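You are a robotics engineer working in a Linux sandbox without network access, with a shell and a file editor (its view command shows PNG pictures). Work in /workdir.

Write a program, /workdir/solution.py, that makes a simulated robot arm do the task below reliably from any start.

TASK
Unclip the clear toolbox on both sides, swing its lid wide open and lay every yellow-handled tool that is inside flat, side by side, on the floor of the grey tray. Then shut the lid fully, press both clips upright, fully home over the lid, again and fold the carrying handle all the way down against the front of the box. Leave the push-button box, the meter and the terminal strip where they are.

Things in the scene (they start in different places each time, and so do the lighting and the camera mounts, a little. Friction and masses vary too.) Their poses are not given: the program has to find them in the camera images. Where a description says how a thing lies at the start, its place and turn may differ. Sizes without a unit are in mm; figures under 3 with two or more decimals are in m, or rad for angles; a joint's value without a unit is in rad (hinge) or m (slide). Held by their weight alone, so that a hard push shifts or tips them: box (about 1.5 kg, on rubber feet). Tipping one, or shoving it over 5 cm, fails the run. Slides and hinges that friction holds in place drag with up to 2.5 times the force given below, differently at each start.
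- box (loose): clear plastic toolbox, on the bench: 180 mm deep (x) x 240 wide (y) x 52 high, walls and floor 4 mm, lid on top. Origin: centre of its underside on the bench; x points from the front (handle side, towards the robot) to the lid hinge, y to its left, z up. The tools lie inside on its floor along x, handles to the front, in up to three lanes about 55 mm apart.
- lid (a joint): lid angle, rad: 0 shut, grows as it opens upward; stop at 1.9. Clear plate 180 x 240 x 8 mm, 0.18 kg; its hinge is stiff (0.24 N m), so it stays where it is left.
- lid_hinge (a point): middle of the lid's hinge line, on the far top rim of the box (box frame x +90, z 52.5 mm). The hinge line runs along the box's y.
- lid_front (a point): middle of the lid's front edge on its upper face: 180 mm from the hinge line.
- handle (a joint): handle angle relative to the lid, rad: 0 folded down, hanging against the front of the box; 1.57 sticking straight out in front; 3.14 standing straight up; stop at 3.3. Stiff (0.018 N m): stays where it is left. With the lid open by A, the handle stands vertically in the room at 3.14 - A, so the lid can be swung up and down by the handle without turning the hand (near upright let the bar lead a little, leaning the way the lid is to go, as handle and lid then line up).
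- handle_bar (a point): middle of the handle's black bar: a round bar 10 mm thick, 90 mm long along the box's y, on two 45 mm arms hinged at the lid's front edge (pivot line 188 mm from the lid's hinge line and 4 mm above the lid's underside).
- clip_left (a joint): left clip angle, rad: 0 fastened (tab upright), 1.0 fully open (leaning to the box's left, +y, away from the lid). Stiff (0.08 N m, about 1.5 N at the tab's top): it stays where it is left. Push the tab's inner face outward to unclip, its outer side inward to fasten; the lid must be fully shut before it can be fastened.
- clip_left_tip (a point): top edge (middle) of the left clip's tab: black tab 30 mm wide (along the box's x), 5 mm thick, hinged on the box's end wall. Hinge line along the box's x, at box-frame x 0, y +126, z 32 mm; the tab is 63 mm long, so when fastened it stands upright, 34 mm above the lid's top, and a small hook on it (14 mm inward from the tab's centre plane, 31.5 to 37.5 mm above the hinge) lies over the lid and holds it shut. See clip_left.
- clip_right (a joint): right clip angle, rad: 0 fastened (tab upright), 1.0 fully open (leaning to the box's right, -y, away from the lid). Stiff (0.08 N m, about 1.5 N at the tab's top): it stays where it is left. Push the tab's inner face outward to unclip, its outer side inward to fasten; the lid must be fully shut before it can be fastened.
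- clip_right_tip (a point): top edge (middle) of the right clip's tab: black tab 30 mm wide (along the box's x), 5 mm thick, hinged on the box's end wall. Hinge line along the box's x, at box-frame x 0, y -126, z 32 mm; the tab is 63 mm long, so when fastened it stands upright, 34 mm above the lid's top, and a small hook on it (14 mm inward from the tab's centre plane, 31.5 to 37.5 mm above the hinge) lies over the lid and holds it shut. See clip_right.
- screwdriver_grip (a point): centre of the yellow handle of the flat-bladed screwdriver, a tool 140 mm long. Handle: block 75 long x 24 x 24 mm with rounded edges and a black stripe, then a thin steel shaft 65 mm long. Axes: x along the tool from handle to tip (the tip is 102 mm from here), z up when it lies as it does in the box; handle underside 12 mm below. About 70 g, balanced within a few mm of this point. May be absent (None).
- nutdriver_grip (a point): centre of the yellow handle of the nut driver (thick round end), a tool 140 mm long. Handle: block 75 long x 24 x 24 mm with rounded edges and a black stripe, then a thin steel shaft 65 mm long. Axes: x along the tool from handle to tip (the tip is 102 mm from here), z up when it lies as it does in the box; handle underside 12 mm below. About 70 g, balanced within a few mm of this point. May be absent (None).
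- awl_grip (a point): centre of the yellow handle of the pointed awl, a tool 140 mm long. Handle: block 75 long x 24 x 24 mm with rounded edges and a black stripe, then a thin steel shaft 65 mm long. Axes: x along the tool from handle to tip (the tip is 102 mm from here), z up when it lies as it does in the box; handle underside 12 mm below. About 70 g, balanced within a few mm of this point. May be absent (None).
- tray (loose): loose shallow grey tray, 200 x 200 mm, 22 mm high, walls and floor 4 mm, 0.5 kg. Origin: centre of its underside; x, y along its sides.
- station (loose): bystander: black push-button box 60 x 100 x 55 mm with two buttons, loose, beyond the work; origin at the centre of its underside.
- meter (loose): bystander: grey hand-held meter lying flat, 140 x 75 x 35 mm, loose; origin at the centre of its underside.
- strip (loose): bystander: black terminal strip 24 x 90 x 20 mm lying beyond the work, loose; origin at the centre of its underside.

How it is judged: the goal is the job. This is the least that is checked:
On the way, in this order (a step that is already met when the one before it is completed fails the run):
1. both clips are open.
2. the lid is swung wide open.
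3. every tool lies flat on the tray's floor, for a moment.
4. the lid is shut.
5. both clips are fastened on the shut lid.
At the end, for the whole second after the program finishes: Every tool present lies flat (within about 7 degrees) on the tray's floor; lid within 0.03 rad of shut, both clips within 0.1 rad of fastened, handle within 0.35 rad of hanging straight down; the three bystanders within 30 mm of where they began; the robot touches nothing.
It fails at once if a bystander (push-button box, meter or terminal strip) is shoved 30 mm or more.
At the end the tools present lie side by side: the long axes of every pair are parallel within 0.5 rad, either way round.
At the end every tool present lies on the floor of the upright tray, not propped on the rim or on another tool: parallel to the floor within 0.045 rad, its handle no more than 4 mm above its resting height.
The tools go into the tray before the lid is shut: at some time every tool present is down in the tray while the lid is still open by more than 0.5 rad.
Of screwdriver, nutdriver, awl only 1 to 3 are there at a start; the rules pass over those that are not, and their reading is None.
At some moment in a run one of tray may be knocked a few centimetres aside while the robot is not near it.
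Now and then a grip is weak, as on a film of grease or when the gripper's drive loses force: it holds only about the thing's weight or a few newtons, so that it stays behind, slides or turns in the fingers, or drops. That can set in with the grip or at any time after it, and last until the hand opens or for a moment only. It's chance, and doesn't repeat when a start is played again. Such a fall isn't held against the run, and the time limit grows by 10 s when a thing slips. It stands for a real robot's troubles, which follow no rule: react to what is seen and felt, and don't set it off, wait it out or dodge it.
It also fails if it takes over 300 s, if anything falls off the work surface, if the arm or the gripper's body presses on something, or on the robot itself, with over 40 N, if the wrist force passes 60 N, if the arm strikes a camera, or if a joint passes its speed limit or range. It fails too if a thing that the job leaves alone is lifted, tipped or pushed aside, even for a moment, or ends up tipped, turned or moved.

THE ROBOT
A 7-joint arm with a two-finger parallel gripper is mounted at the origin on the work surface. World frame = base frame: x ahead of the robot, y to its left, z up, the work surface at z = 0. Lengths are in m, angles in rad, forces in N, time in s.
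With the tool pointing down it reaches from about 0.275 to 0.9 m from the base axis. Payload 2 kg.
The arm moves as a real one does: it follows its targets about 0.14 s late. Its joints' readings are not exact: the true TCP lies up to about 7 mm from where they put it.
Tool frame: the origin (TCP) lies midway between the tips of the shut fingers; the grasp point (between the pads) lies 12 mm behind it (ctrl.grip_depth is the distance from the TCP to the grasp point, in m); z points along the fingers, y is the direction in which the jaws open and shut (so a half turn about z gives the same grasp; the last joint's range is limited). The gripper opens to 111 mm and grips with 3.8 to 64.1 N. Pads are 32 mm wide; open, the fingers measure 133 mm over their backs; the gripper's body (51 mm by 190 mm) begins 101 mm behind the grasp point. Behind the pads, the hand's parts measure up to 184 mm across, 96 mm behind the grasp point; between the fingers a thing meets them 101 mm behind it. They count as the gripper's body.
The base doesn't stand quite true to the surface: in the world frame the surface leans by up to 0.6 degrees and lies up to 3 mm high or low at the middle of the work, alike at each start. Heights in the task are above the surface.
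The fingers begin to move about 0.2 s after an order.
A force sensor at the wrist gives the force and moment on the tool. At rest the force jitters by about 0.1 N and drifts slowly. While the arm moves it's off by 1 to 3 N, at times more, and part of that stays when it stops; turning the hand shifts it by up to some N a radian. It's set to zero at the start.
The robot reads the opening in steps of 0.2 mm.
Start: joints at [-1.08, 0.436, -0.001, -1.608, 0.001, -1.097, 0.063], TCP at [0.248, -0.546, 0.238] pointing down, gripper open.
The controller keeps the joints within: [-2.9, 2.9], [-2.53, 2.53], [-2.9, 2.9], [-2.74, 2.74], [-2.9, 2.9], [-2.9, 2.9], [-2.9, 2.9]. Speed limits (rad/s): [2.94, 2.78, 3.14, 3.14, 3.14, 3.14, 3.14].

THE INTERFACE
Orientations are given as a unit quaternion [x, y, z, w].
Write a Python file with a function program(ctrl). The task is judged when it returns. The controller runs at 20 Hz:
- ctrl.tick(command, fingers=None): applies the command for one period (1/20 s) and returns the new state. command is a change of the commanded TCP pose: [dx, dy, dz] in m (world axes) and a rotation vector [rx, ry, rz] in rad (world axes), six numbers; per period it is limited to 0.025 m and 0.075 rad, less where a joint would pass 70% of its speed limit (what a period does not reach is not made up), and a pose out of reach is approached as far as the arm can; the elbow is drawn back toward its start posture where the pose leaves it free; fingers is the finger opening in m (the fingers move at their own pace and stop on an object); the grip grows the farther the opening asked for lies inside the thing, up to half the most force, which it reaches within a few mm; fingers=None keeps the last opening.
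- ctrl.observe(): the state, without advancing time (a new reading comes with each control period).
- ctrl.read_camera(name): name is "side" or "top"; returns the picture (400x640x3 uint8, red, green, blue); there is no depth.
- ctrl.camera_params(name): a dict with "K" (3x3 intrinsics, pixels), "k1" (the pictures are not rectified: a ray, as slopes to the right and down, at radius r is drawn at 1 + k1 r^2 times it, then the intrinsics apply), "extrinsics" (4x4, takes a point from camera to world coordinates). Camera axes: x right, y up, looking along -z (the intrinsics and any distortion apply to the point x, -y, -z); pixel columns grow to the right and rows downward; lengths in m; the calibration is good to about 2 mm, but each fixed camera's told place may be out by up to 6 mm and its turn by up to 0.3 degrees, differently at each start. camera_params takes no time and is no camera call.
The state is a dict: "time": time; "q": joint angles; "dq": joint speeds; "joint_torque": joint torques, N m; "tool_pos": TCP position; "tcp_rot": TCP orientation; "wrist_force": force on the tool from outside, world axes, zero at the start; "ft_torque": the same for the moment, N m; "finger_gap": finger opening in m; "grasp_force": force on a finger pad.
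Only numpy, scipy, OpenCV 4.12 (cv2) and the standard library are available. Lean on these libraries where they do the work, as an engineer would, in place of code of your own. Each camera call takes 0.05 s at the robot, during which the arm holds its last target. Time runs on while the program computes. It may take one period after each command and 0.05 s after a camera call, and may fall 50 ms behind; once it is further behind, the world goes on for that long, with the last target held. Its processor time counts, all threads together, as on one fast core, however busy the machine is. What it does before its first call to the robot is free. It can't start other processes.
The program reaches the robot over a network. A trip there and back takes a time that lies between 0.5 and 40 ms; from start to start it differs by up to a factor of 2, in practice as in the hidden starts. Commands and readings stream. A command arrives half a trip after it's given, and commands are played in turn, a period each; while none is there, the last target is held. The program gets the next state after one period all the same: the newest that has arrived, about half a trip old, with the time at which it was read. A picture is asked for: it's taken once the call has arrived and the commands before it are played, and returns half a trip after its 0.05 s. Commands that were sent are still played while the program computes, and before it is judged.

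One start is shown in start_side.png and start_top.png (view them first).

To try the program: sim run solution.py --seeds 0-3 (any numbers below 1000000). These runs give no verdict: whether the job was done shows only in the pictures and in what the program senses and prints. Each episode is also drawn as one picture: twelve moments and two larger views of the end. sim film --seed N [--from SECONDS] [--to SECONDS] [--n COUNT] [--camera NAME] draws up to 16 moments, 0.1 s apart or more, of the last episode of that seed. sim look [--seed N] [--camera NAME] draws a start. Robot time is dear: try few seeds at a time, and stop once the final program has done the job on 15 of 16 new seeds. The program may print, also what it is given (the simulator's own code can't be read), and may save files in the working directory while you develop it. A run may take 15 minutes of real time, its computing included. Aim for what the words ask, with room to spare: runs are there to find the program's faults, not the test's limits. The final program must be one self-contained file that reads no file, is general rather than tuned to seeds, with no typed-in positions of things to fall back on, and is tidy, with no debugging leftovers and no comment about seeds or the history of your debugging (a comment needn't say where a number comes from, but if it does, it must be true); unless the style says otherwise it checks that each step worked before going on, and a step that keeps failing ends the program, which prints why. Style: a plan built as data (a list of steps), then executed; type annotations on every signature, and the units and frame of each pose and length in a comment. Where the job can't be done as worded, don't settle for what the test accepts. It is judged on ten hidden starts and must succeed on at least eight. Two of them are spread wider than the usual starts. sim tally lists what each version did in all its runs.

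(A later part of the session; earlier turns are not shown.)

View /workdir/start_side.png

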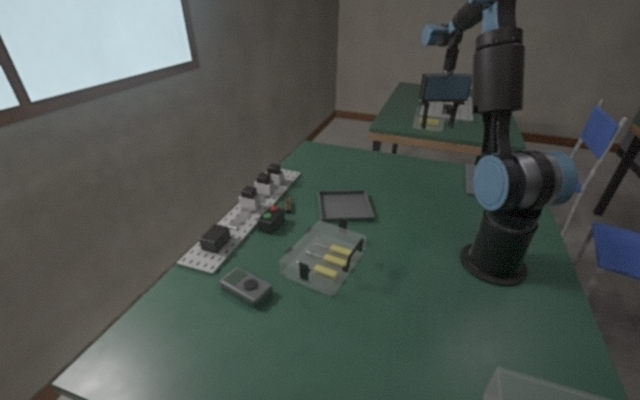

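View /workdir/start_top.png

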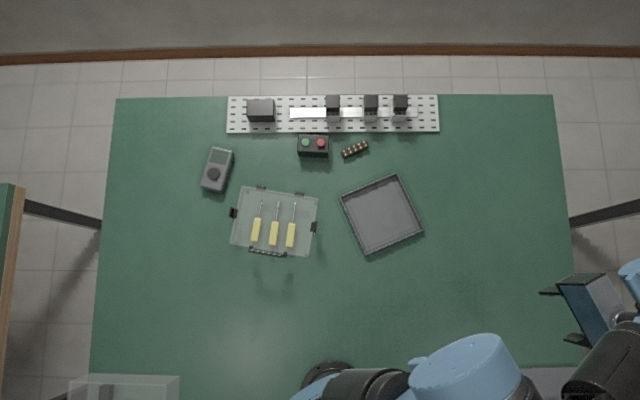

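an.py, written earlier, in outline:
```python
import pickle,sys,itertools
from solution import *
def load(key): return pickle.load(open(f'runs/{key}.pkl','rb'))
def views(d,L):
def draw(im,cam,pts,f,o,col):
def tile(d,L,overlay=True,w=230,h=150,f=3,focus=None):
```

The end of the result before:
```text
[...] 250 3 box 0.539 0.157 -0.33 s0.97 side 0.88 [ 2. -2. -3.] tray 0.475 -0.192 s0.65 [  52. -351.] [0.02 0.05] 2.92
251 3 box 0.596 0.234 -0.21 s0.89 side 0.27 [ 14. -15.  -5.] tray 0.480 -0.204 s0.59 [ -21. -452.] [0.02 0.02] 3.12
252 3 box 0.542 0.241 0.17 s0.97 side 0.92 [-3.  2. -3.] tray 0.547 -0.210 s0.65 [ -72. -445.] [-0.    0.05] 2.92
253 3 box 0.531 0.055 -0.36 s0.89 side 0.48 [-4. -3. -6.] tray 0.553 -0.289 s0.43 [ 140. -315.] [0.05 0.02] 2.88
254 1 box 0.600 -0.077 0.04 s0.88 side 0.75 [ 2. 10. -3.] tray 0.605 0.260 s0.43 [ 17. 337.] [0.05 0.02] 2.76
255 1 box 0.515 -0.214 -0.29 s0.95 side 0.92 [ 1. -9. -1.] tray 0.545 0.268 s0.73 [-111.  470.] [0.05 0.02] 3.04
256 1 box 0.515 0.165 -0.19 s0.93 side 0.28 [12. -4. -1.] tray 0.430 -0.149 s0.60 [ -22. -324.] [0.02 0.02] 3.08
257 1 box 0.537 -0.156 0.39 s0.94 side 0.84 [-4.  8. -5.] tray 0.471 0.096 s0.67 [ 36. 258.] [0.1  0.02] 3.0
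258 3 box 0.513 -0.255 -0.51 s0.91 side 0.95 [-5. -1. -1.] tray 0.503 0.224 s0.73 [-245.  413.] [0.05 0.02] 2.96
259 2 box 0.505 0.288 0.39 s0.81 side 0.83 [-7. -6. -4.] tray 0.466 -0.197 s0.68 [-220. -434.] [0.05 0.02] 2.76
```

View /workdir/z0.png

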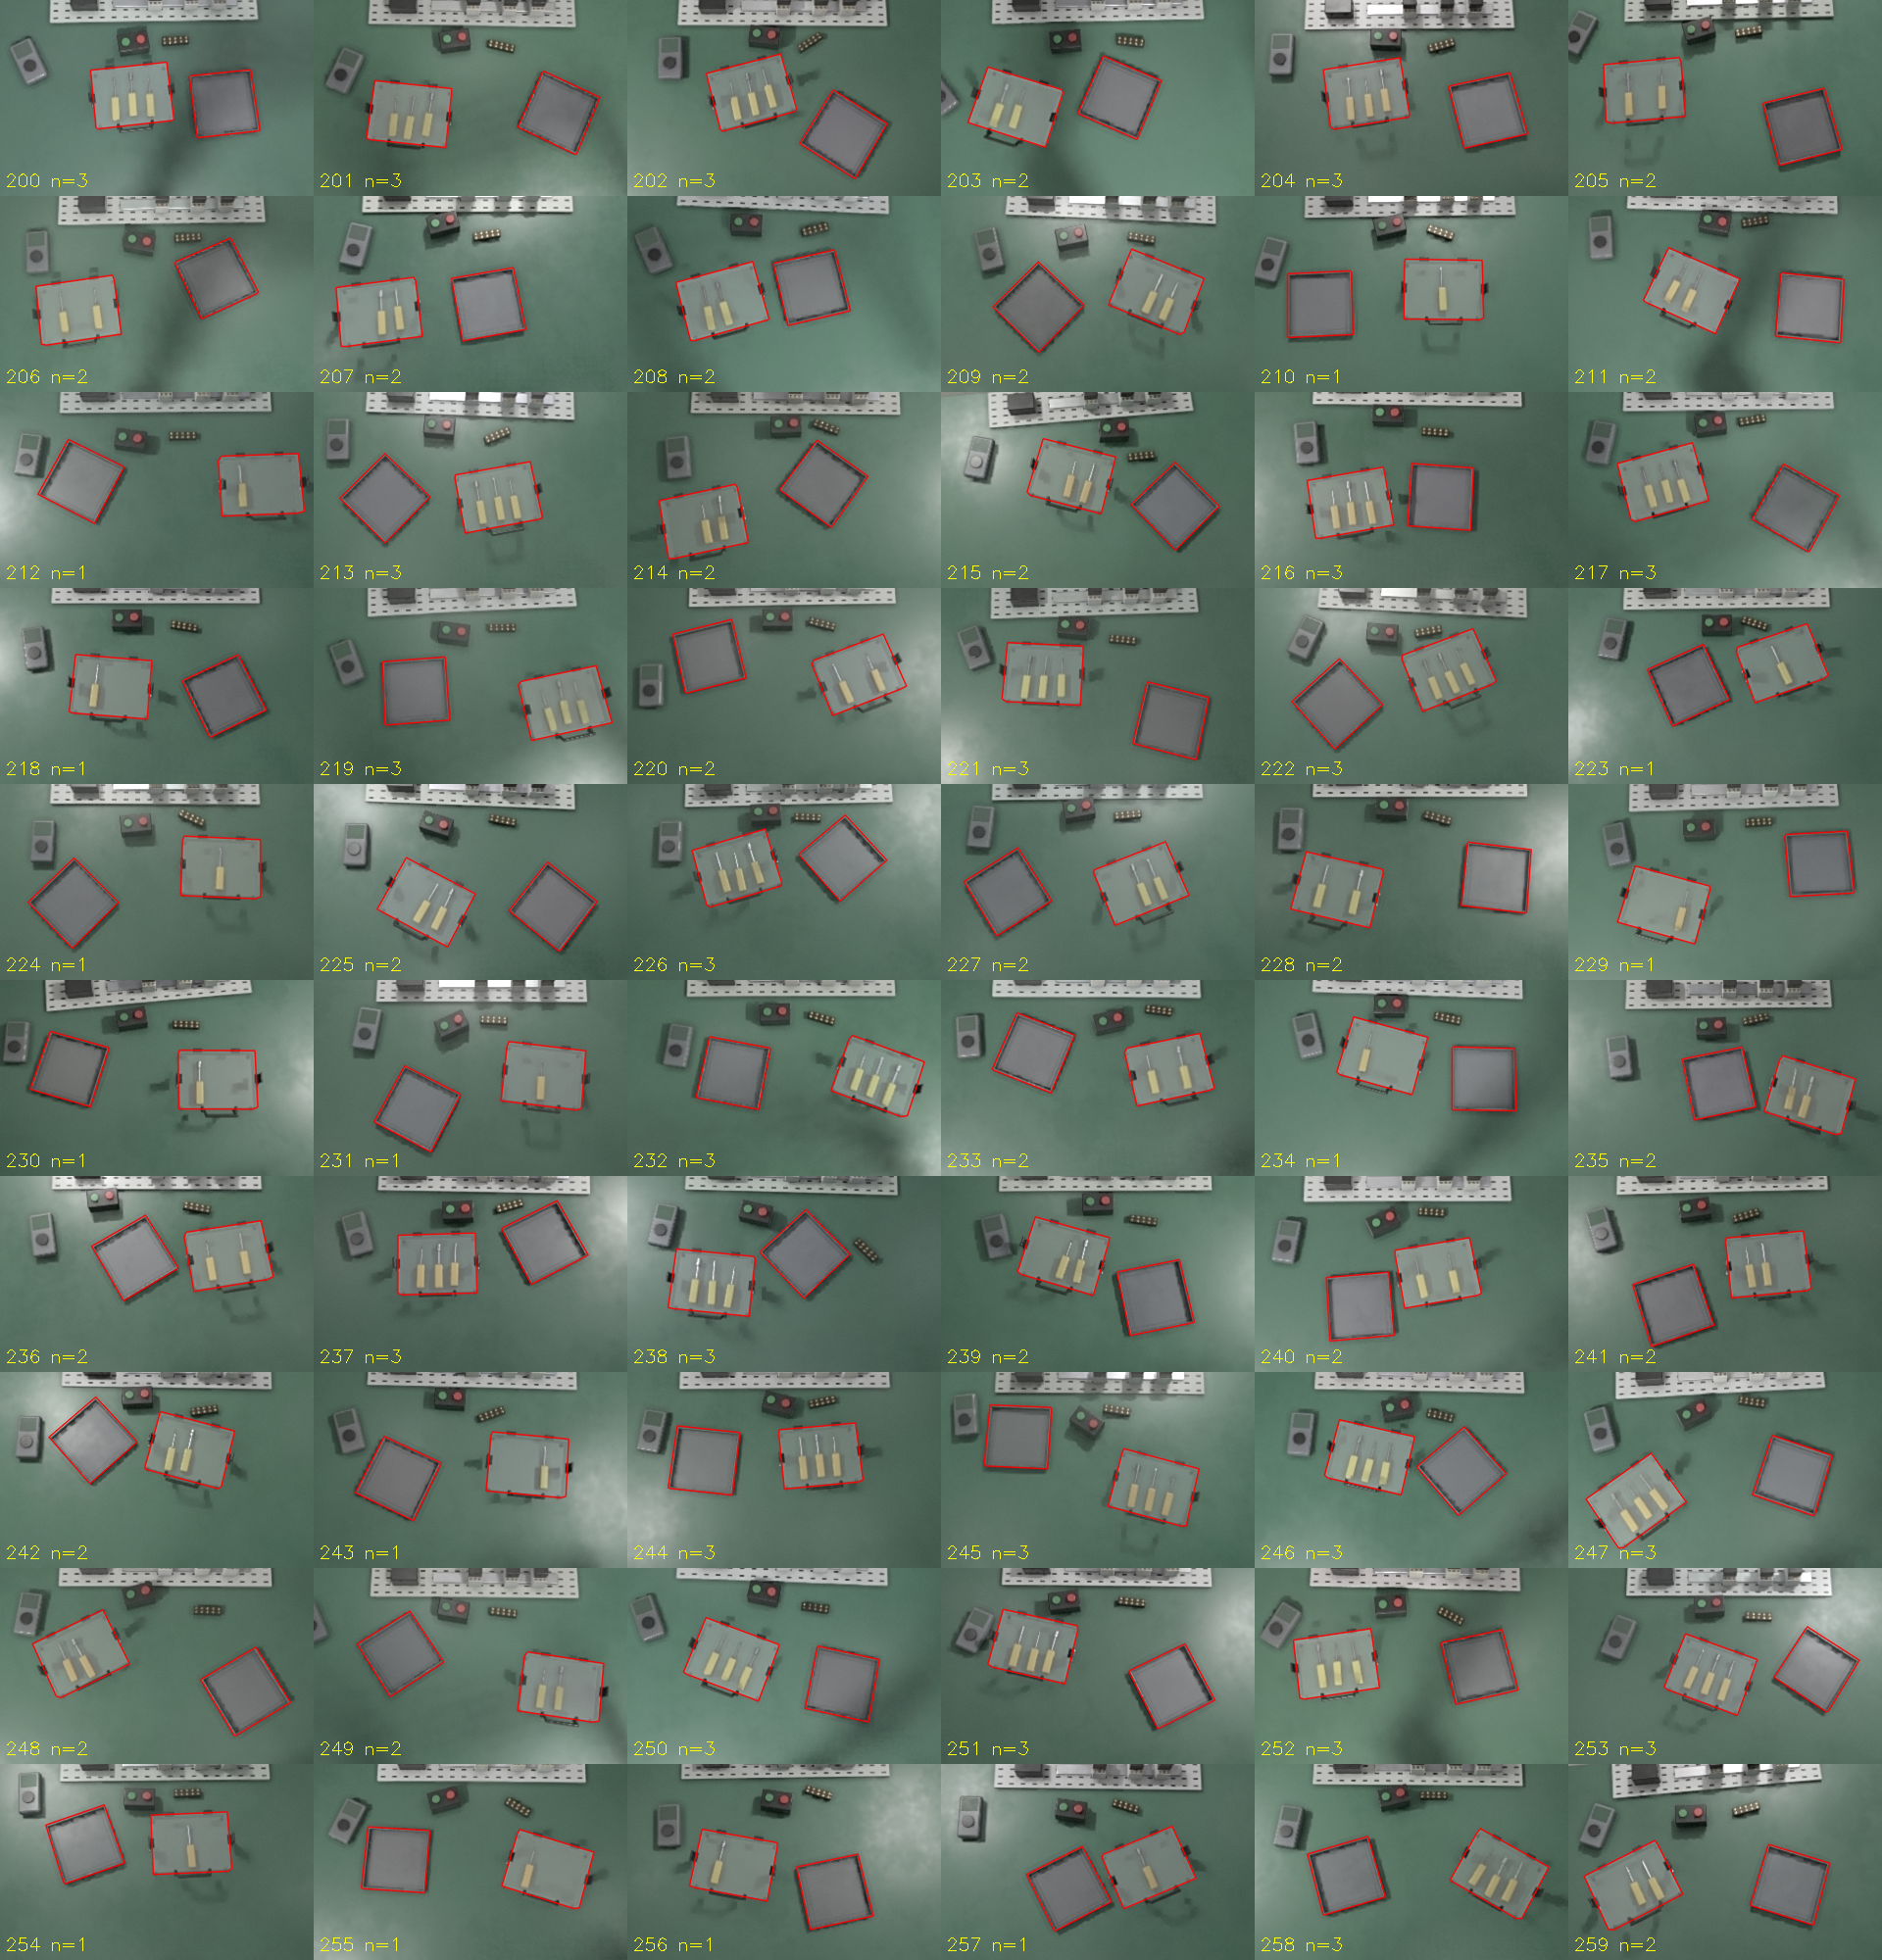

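```bash
cd /workdir; cat > tv3.py <<'E'
from an import *
tiles=[];K=open('keys2.txt').read().split()
for i in (214,226,228,230,237,239,243,251,253,256):
    d=pickle.load(open(f'data2/{K[i-200]}.pkl','rb'))
    V=[View(Camera(d[c+'_p']),np.mean(d[c],0)) for c in('top','side')]
    box,s=find_box(V[0],find_grips(V[0],.02));align_camera(V[1],box);v=V[1];A,h=measure_handle(V,box,SHUT)
    o=(v.camera.project(box.origin+[0,0,.04])-[55,50]).astype(int);f=3.5
    im=cv2.resize(np.mean(d['side'],0).astype(np.uint8)[o[1]:o[1]+100,o[0]:o[0]+110,::-1],None,fx=f,fy=f,interpolation=cv2.INTER_CUBIC)
    draw(im,v.camera,box.to_world(SHUT_BOX),f,o,(0,0,255))
    for k in(1,-1): draw(im,v.camera,box.to_world(on_clip(CLIP_TAB,k,0)),f,o,(0,255,255))
    draw(im,v.camera,box.to_world(np.array([p+[0,y,0] for p in(on_lid(PIVOT,A),bar_centre(A,h)) for y in(-.045,.045)])),f,o,(255,255,0))
    tiles.append(im)
cv2.imwrite('z0.png',np.vstack([np.hstack(tiles[:5]),np.hstack(tiles[5:])]))
E
python3 tv3.py
```

View /workdir/z0.png

```bash
cd /workdir; sim run dev.py --seeds 222,230,238,247
```

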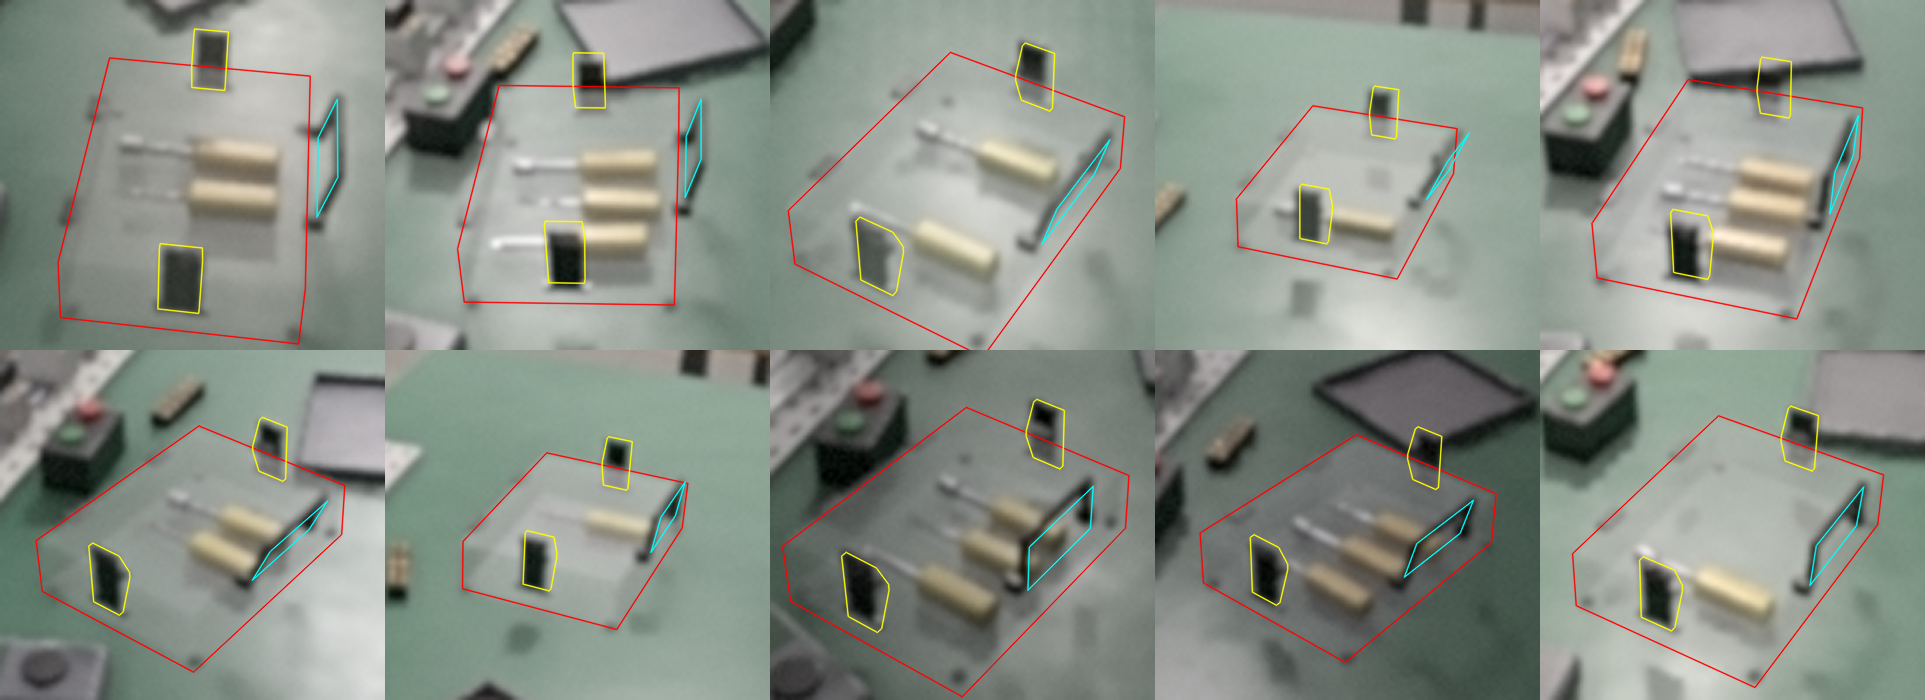

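```text
seed 222: ran (134.24 s, 4.54 s of it while the program computed)
  peaks (forces smoothed over 0.04 s; joint_speed as a share of its limit): {'wrist_N': 33.2, 'joint_speed': 0.6}
  printed:
    key 0.337936
      0.0 box (611 -89 0 0.43) tray (489 253 0 0.82) lid 0.00 h 2.68 clips 0.10 -0.00 
      17.9 box (614 -92 4 0.43) tray (492 250 4 0.82) lid 0.00 h 2.68 clips 0.10 -0.00 
      shift [ 2.327 -2.398  3.617]
      27.1 box (614 -92 4 0.43) tray (492 250 4 0.82) lid 0.00 h 2.68 clips 1.00 1.07 B(-33 -56 16 -3.11) B(-40 -0 16 0.03) B(-37 58 16 -0.02)
      37.7 box (614 -92 4 0.43) tray (394 253 4 0.81) lid 1.10 h 2.04 clips 1.00 1.12 B(-35 -57 16 0.03) B(-41 -2 16 0.05) B(-40 56 16 -0.01)
      44.6 box (614 -92 4 0.43) tray (394 253 4 0.81) lid 1.80 h 2.12 clips 1.00 1.07 B(-35 -57 16 0.04) B(-42 -1 16 0.04) B(-41 56 16 -0.02)
      61.8 box (614 -92 4 0.43) tray (394 253 4 0.81) lid 1.80 h 2.12 clips 1.00 1.07 B(-35 -57 16 0.05) B(-41 -1 16 0.04) T(-39 53 16 0.02)
      79.1 box (614 -92 4 0.43) tray (394 253 4 0.81) lid 1.80 h 2.12 clips 1.00 1.10 B(-35 -57 16 0.03) T(-39 -0 16 0.00) T(-39 53 16 0.02)
      96.8 box (614 -92 4 0.43) tray (394 253 4 0.81) lid 1.80 h 2.12 clips 1.00 1.07 T(-38 -54 16 0.01) T(-39 -0 16 0.00) T(-39 53 16 0.02)
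      108.9 box (614 -92 4 0.43) tray (394 253 4 0.81) lid 0.00 h 1.88 clips 1.00 1.07 T(-39 -54 16 0.01) T(-39 -0 16 0.00) T(-39 53 16 0.01)
      122.5 box (614 -92 4 0.43) tray (394 253 4 0.81) lid 0.00 h 1.84 clips 0.12 -0.05 T(-39 -54 16 0.01) T(-39 -0 16 0.00) T(-38 53 16 0.02)
      132.4 box (614 -92 4 0.43) tray (394 253 4 0.81) lid 0.00 h 0.24 clips 0.12 -0.05 T(-39 -54 16 0.01) T(-39 -0 16 0.00) T(-39 53 16 0.01)
    Done: the tools lie in the tray, and the box is shut, clipped and its handle folded.
      feels: place_tool [-107.8  442.1    6.7]; place_tool [-87.4 392.2   6.4]; place_tool [-66.9 342.2   6. ]; shut_lid [-48.3  87.6  60.3]; fasten_clip free; fasten_clip [  0.1 140.1  88.1]; fold_handle [-121.7   -0.5    7.2]
seed 230: ran (97.27 s, 3.01 s of it while the program computed)
  peaks (forces smoothed over 0.04 s; joint_speed as a share of its limit): {'wrist_N': 20.62, 'joint_speed': 0.52}
  printed:
    key 0.328302
      0.0 box (523 -182 0 -0.10) tray (609 286 0 -0.37) lid 0.00 h 2.64 clips 0.10 -0.03 
      17.4 box (517 -189 5 -0.10) tray (603 279 5 -0.37) lid 0.00 h 2.64 clips 0.10 -0.03 
      shift [-5.358 -6.997  4.559]
      25.9 box (517 -189 5 -0.10) tray (603 279 5 -0.37) lid 0.00 h 2.64 clips 1.02 1.12 B(-40 54 16 -0.01)
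      36.5 box (517 -189 5 -0.10) tray (603 279 5 -0.37) lid 1.18 h 1.60 clips 1.02 1.12 B(-40 54 16 -0.01)
      42.7 box (517 -189 5 -0.10) tray (603 279 5 -0.37) lid 1.78 h 2.44 clips 1.02 1.12 B(-40 54 16 -0.01)
      60.8 box (517 -189 5 -0.10) tray (603 279 5 -0.37) lid 1.78 h 2.44 clips 1.02 1.12 T(-35 -3 16 0.01)
      72.8 box (517 -189 5 -0.10) tray (603 279 5 -0.37) lid 0.03 h 1.96 clips 1.02 1.12 T(-35 -3 16 0.01)
      86.2 box (517 -189 5 -0.10) tray (603 279 5 -0.37) lid 0.00 h 2.00 clips 0.07 -0.03 T(-35 -3 16 0.01)
      95.5 box (517 -189 5 -0.10) tray (603 279 5 -0.37) lid 0.00 h 2.84 clips 0.07 -0.03 T(-35 -3 16 0.00)
    Done: the tools lie in the tray, and the box is shut, clipped and its handle folded.
      feels: place_tool [  7.8 482.4   4.8]; shut_lid [-48.1  87.6  60.1]; fasten_clip [   0.1 -139.3   88.1]; fasten_clip [  0.4 137.9  88.3]; fold_handle [-119.8   -0.1    6.9]
seed 238: ran (42.63 s, 0.78 s of it while the program computed)
  peaks (forces smoothed over 0.04 s; joint_speed as a share of its limit): {'wrist_N': 18.52, 'joint_speed': 0.3}
  printed:
    key 0.360201
      0.0 box (492 235 0 -0.07) tray (597 -49 0 -0.79) lid 0.00 h 2.96 clips -0.03 0.05 
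      19.6 box (504 234 2 -0.07) tray (608 -50 2 -0.79) lid 0.00 h 2.96 clips -0.03 0.05 
      shift [11.669 -1.113  1.964]
      28.5 box (504 234 2 -0.07) tray (608 -50 2 -0.79) lid 0.00 h 2.96 clips 0.97 0.50 B(-29 57 16 -0.02) B(-29 1 16 0.05) B(-34 -53 16 -0.05)
      34.7 box (504 234 2 -0.07) tray (608 -50 2 -0.79) lid 0.00 h 2.96 clips 0.90 0.50 B(-29 57 16 -0.01) B(-29 1 16 0.05) B(-34 -53 16 -0.05)
      40.9 box (504 234 2 -0.07) tray (608 -50 2 -0.79) lid 0.00 h 2.96 clips 0.97 0.50 B(-29 57 16 -0.02) B(-29 1 16 0.05) B(-34 -53 16 -0.05)
    Stopped: could not open both clips: its check does not hold.
      feels: 
seed 247: ran (132.82 s, 4.45 s of it while the program computed)
  peaks (forces smoothed over 0.04 s; joint_speed as a share of its limit): {'wrist_N': 20.61, 'joint_speed': 0.61}
  printed:
    key 0.329218
      0.0 box (461 282 0 0.57) tray (515 -211 0 1.18) lid 0.00 h 2.80 clips 0.02 0.05 
      18.4 box (467 277 2 0.57) tray (521 -216 2 1.18) lid 0.00 h 2.80 clips 0.02 0.05 
      shift [ 5.495 -5.359  1.898]
      27.2 box (467 277 2 0.57) tray (521 -216 2 1.18) lid 0.00 h 2.80 clips 1.02 1.12 B(-33 -57 16 0.06) B(-28 -2 16 0.03) B(-36 54 16 -3.14)
      36.9 box (467 277 2 0.57) tray (554 -268 2 1.18) lid 1.10 h 2.08 clips 1.02 0.95 B(-36 -56 16 0.05) B(-29 -1 16 0.02) B(-36 55 16 0.01)
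      42.5 box (467 277 2 0.57) tray (554 -268 2 1.18) lid 1.80 h 2.04 clips 1.02 1.12 B(-36 -57 16 0.03) B(-30 -2 16 0.01) B(-36 54 16 0.01)
      59.7 box (467 277 2 0.57) tray (554 -268 2 1.18) lid 1.80 h 2.04 clips 1.02 1.12 T(-30 -56 16 0.02) B(-29 -1 16 0.03) B(-36 55 16 0.01)
      78.0 box (467 277 2 0.57) tray (554 -268 2 1.18) lid 1.80 h 2.04 clips 1.02 1.12 T(-30 -56 16 0.02) T(-29 -2 16 0.02) B(-36 55 16 0.01)
      96.5 box (467 277 2 0.57) tray (554 -268 2 1.18) lid 1.80 h 2.04 clips 1.02 1.12 T(-30 -56 16 0.02) T(-29 -2 16 0.02) T(-30 52 16 0.02)
      109.1 box (467 277 2 0.57) tray (554 -268 2 1.18) lid 0.00 h 1.96 clips 1.02 1.12 T(-30 -56 16 0.02) T(-29 -2 16 0.03) T(-31 52 16 0.01)
      121.8 box (467 277 2 0.57) tray (554 -268 2 1.18) lid 0.00 h 1.96 clips 0.05 0.02 T(-30 -56 16 0.02) T(-29 -2 16 0.02) T(-30 52 16 0.01)
      131.0 box (467 277 2 0.57) tray (554 -268 2 1.18) lid 0.00 h 0.04 clips 0.05 0.02 T(-30 -56 16 0.01) T(-29 -2 16 0.02) T(-31 52 16 0.01)
    Done: the tools lie in the tray, and the box is shut, clipped and its handle folded.
      feels: place_tool [-217.8 -569.    10.8]; place_tool [-248.5 -524.5   11.4]; place_tool [-279.  -480.    11.4]; shut_lid [-48.1  87.6  60.7]; fasten_clip [ -0.3 139.2  88. ]; fasten_clip [  -0.4 -138.2   88.2]; fold_handle [-118.9   -0.4    6.8]
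seed 222 drawn, picture: /workdir/pics/film_110_222.png
seed 230 drawn, picture: /workdir/pics/film_110_230.png
seed 238 drawn, picture: /workdir/pics/film_110_238.png
seed 247 drawn, picture: /workdir/pics/film_110_247.png
4 run
```

```bash
cd /workdir; python3 - <<'E'
from an import *
d=load('0.337936');box=Pose(*d['looks'][1]['box'])
for l in d['log']:
    p=box.to_local(l[2]['tool_pos'])*1e3
    if l[0]=='fasten_clip' and abs(p[1])<156 and abs(p[1])>130 and p[2]<90 and int(round(l[2]['time']*20))%2==0: print('%.2f'%l[2]['time'],box.to_local(l[1])[1:]*1e3,p[1:],l[2]['wrist_force']@box.axes)
d=load('0.360201');L=d['looks'][2]
cv2.imwrite('z0.png',np.vstack([tile(d,L,o,w=150,h=110,f=6,focus=1) for o in (0,1)]))
box=Pose(*L['box'])
for v in views(d,L): print(np.array([v.outline(v.dark,box.to_world(on_clip(CLIP_TAB,-1,a)),.5) for a in np.arange(0,1.15,.1)]))
E
```

View /workdir/z0.png

```text
113.41 [-147.06   87.14] [-153.34   86.3 ] [-4.7  -5.39  1.78]
113.51 [-145.28   87.44] [-148.76   87.11] [-4.21 -5.04  2.2 ]
113.61 [-145.28   87.44] [-145.79   87.62] [-4.69 -4.88  0.68]
113.71 [-145.28   87.44] [-145.2    87.66] [-4.64 -4.69  1.47]
113.81 [-144.78   87.46] [-145.26   87.65] [-4.48 -4.17  1.09]
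113.91 [-143.78   87.52] [-145.18   87.43] [-4.33 -4.98  1.49]
114.01 [-142.78   87.57] [-145.09   87.45] [-3.92 -5.22  0.93]
114.11 [-141.78   87.63] [-143.93   87.59] [-3.58 -5.1   0.5 ]
114.21 [-140.78   87.68] [-142.6    87.72] [-3.62 -4.64  0.06]
114.31 [-139.79   87.74] [-141.5   87.8] [-3.69 -5.1  -0.45]
114.41 [-138.79   87.79] [-140.47   87.86] [-3.92 -5.07 -0.61]
114.51 [-137.79   87.85] [-139.64   87.93] [-4.11 -6.64 -1.84]
114.61 [-136.79   87.9 ] [-139.49   88.03] [-3.87 -8.24 -2.78]
114.71 [-135.79   87.96] [-138.86   88.1 ] [-4.   -8.27 -2.81]
114.81 [-135.   88.] [-137.89   88.17] [-3.98 -8.01 -2.74]
114.91 [-135.   88.] [-137.06   88.23] [-4.21 -7.99 -2.87]
115.01 [-135.   88.] [-136.63   88.3 ] [-4.06 -8.12 -3.06]
115.11 [-138.   88.] [-136.6    88.27] [-3.94 -8.37 -2.99]
115.21 [-142.   88.] [-136.75   88.77] [-4.19 -2.29 -0.57]
115.31 [-143.     90.94] [-139.03   89.42] [-4.36 -1.76 -0.15]
119.01 [147.06  87.14] [152.54  85.88] [-3.3   0.9  -1.04]
119.11 [145.28  87.44] [148.15  87.1 ] [-3.91  0.67 -1.25]
119.21 [145.28  87.44] [145.2   87.87] [-4.37  0.86 -1.54]
119.31 [145.28  87.44] [144.49  88.13] [-4.78  1.06 -1.81]
119.41 [144.78  87.46] [144.19  88.27] [-5.14  1.06 -1.64]
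119.51 [143.78  87.52] [144.02  88.21] [-5.52  1.17  0.38]
119.61 [142.78  87.57] [143.78  88.13] [-5.85  1.34  1.41]
119.71 [141.78  87.63] [143.28  88.03] [-5.91  1.2   1.56]
119.81 [140.78  87.68] [142.22  88.  ] [-5.7   1.26  1.72]
119.91 [139.79  87.74] [140.96  88.06] [-5.58  1.67  1.78]
120.01 [138.79  87.79] [140.27  88.06] [-5.25  4.68  3.22]
120.11 [141.11  88.06] [140.02  88.13] [-5.01  6.81  3.83]
120.21 [141.11  88.06] [140.11  88.1 ] [-5.43  2.84  2.31]
120.31 [142.11  88.06] [140.1   88.17] [-4.84  1.59 -0.74]
120.41 [146.11  88.06] [140.29  88.12] [-5.27 -1.29  0.48]
120.51 [149.11  88.06] [142.29  87.84] [-4.37 -2.27 -0.07]
[-0.07 -0.1   0.01 -0.1  -0.2   0.23  0.08  0.07  0.05  0.07  0.12  0.1 ]
[0.04 0.05 0.07 0.07 0.07 0.08 0.08 0.09 0.1  0.11 0.12 0.1 ]
```

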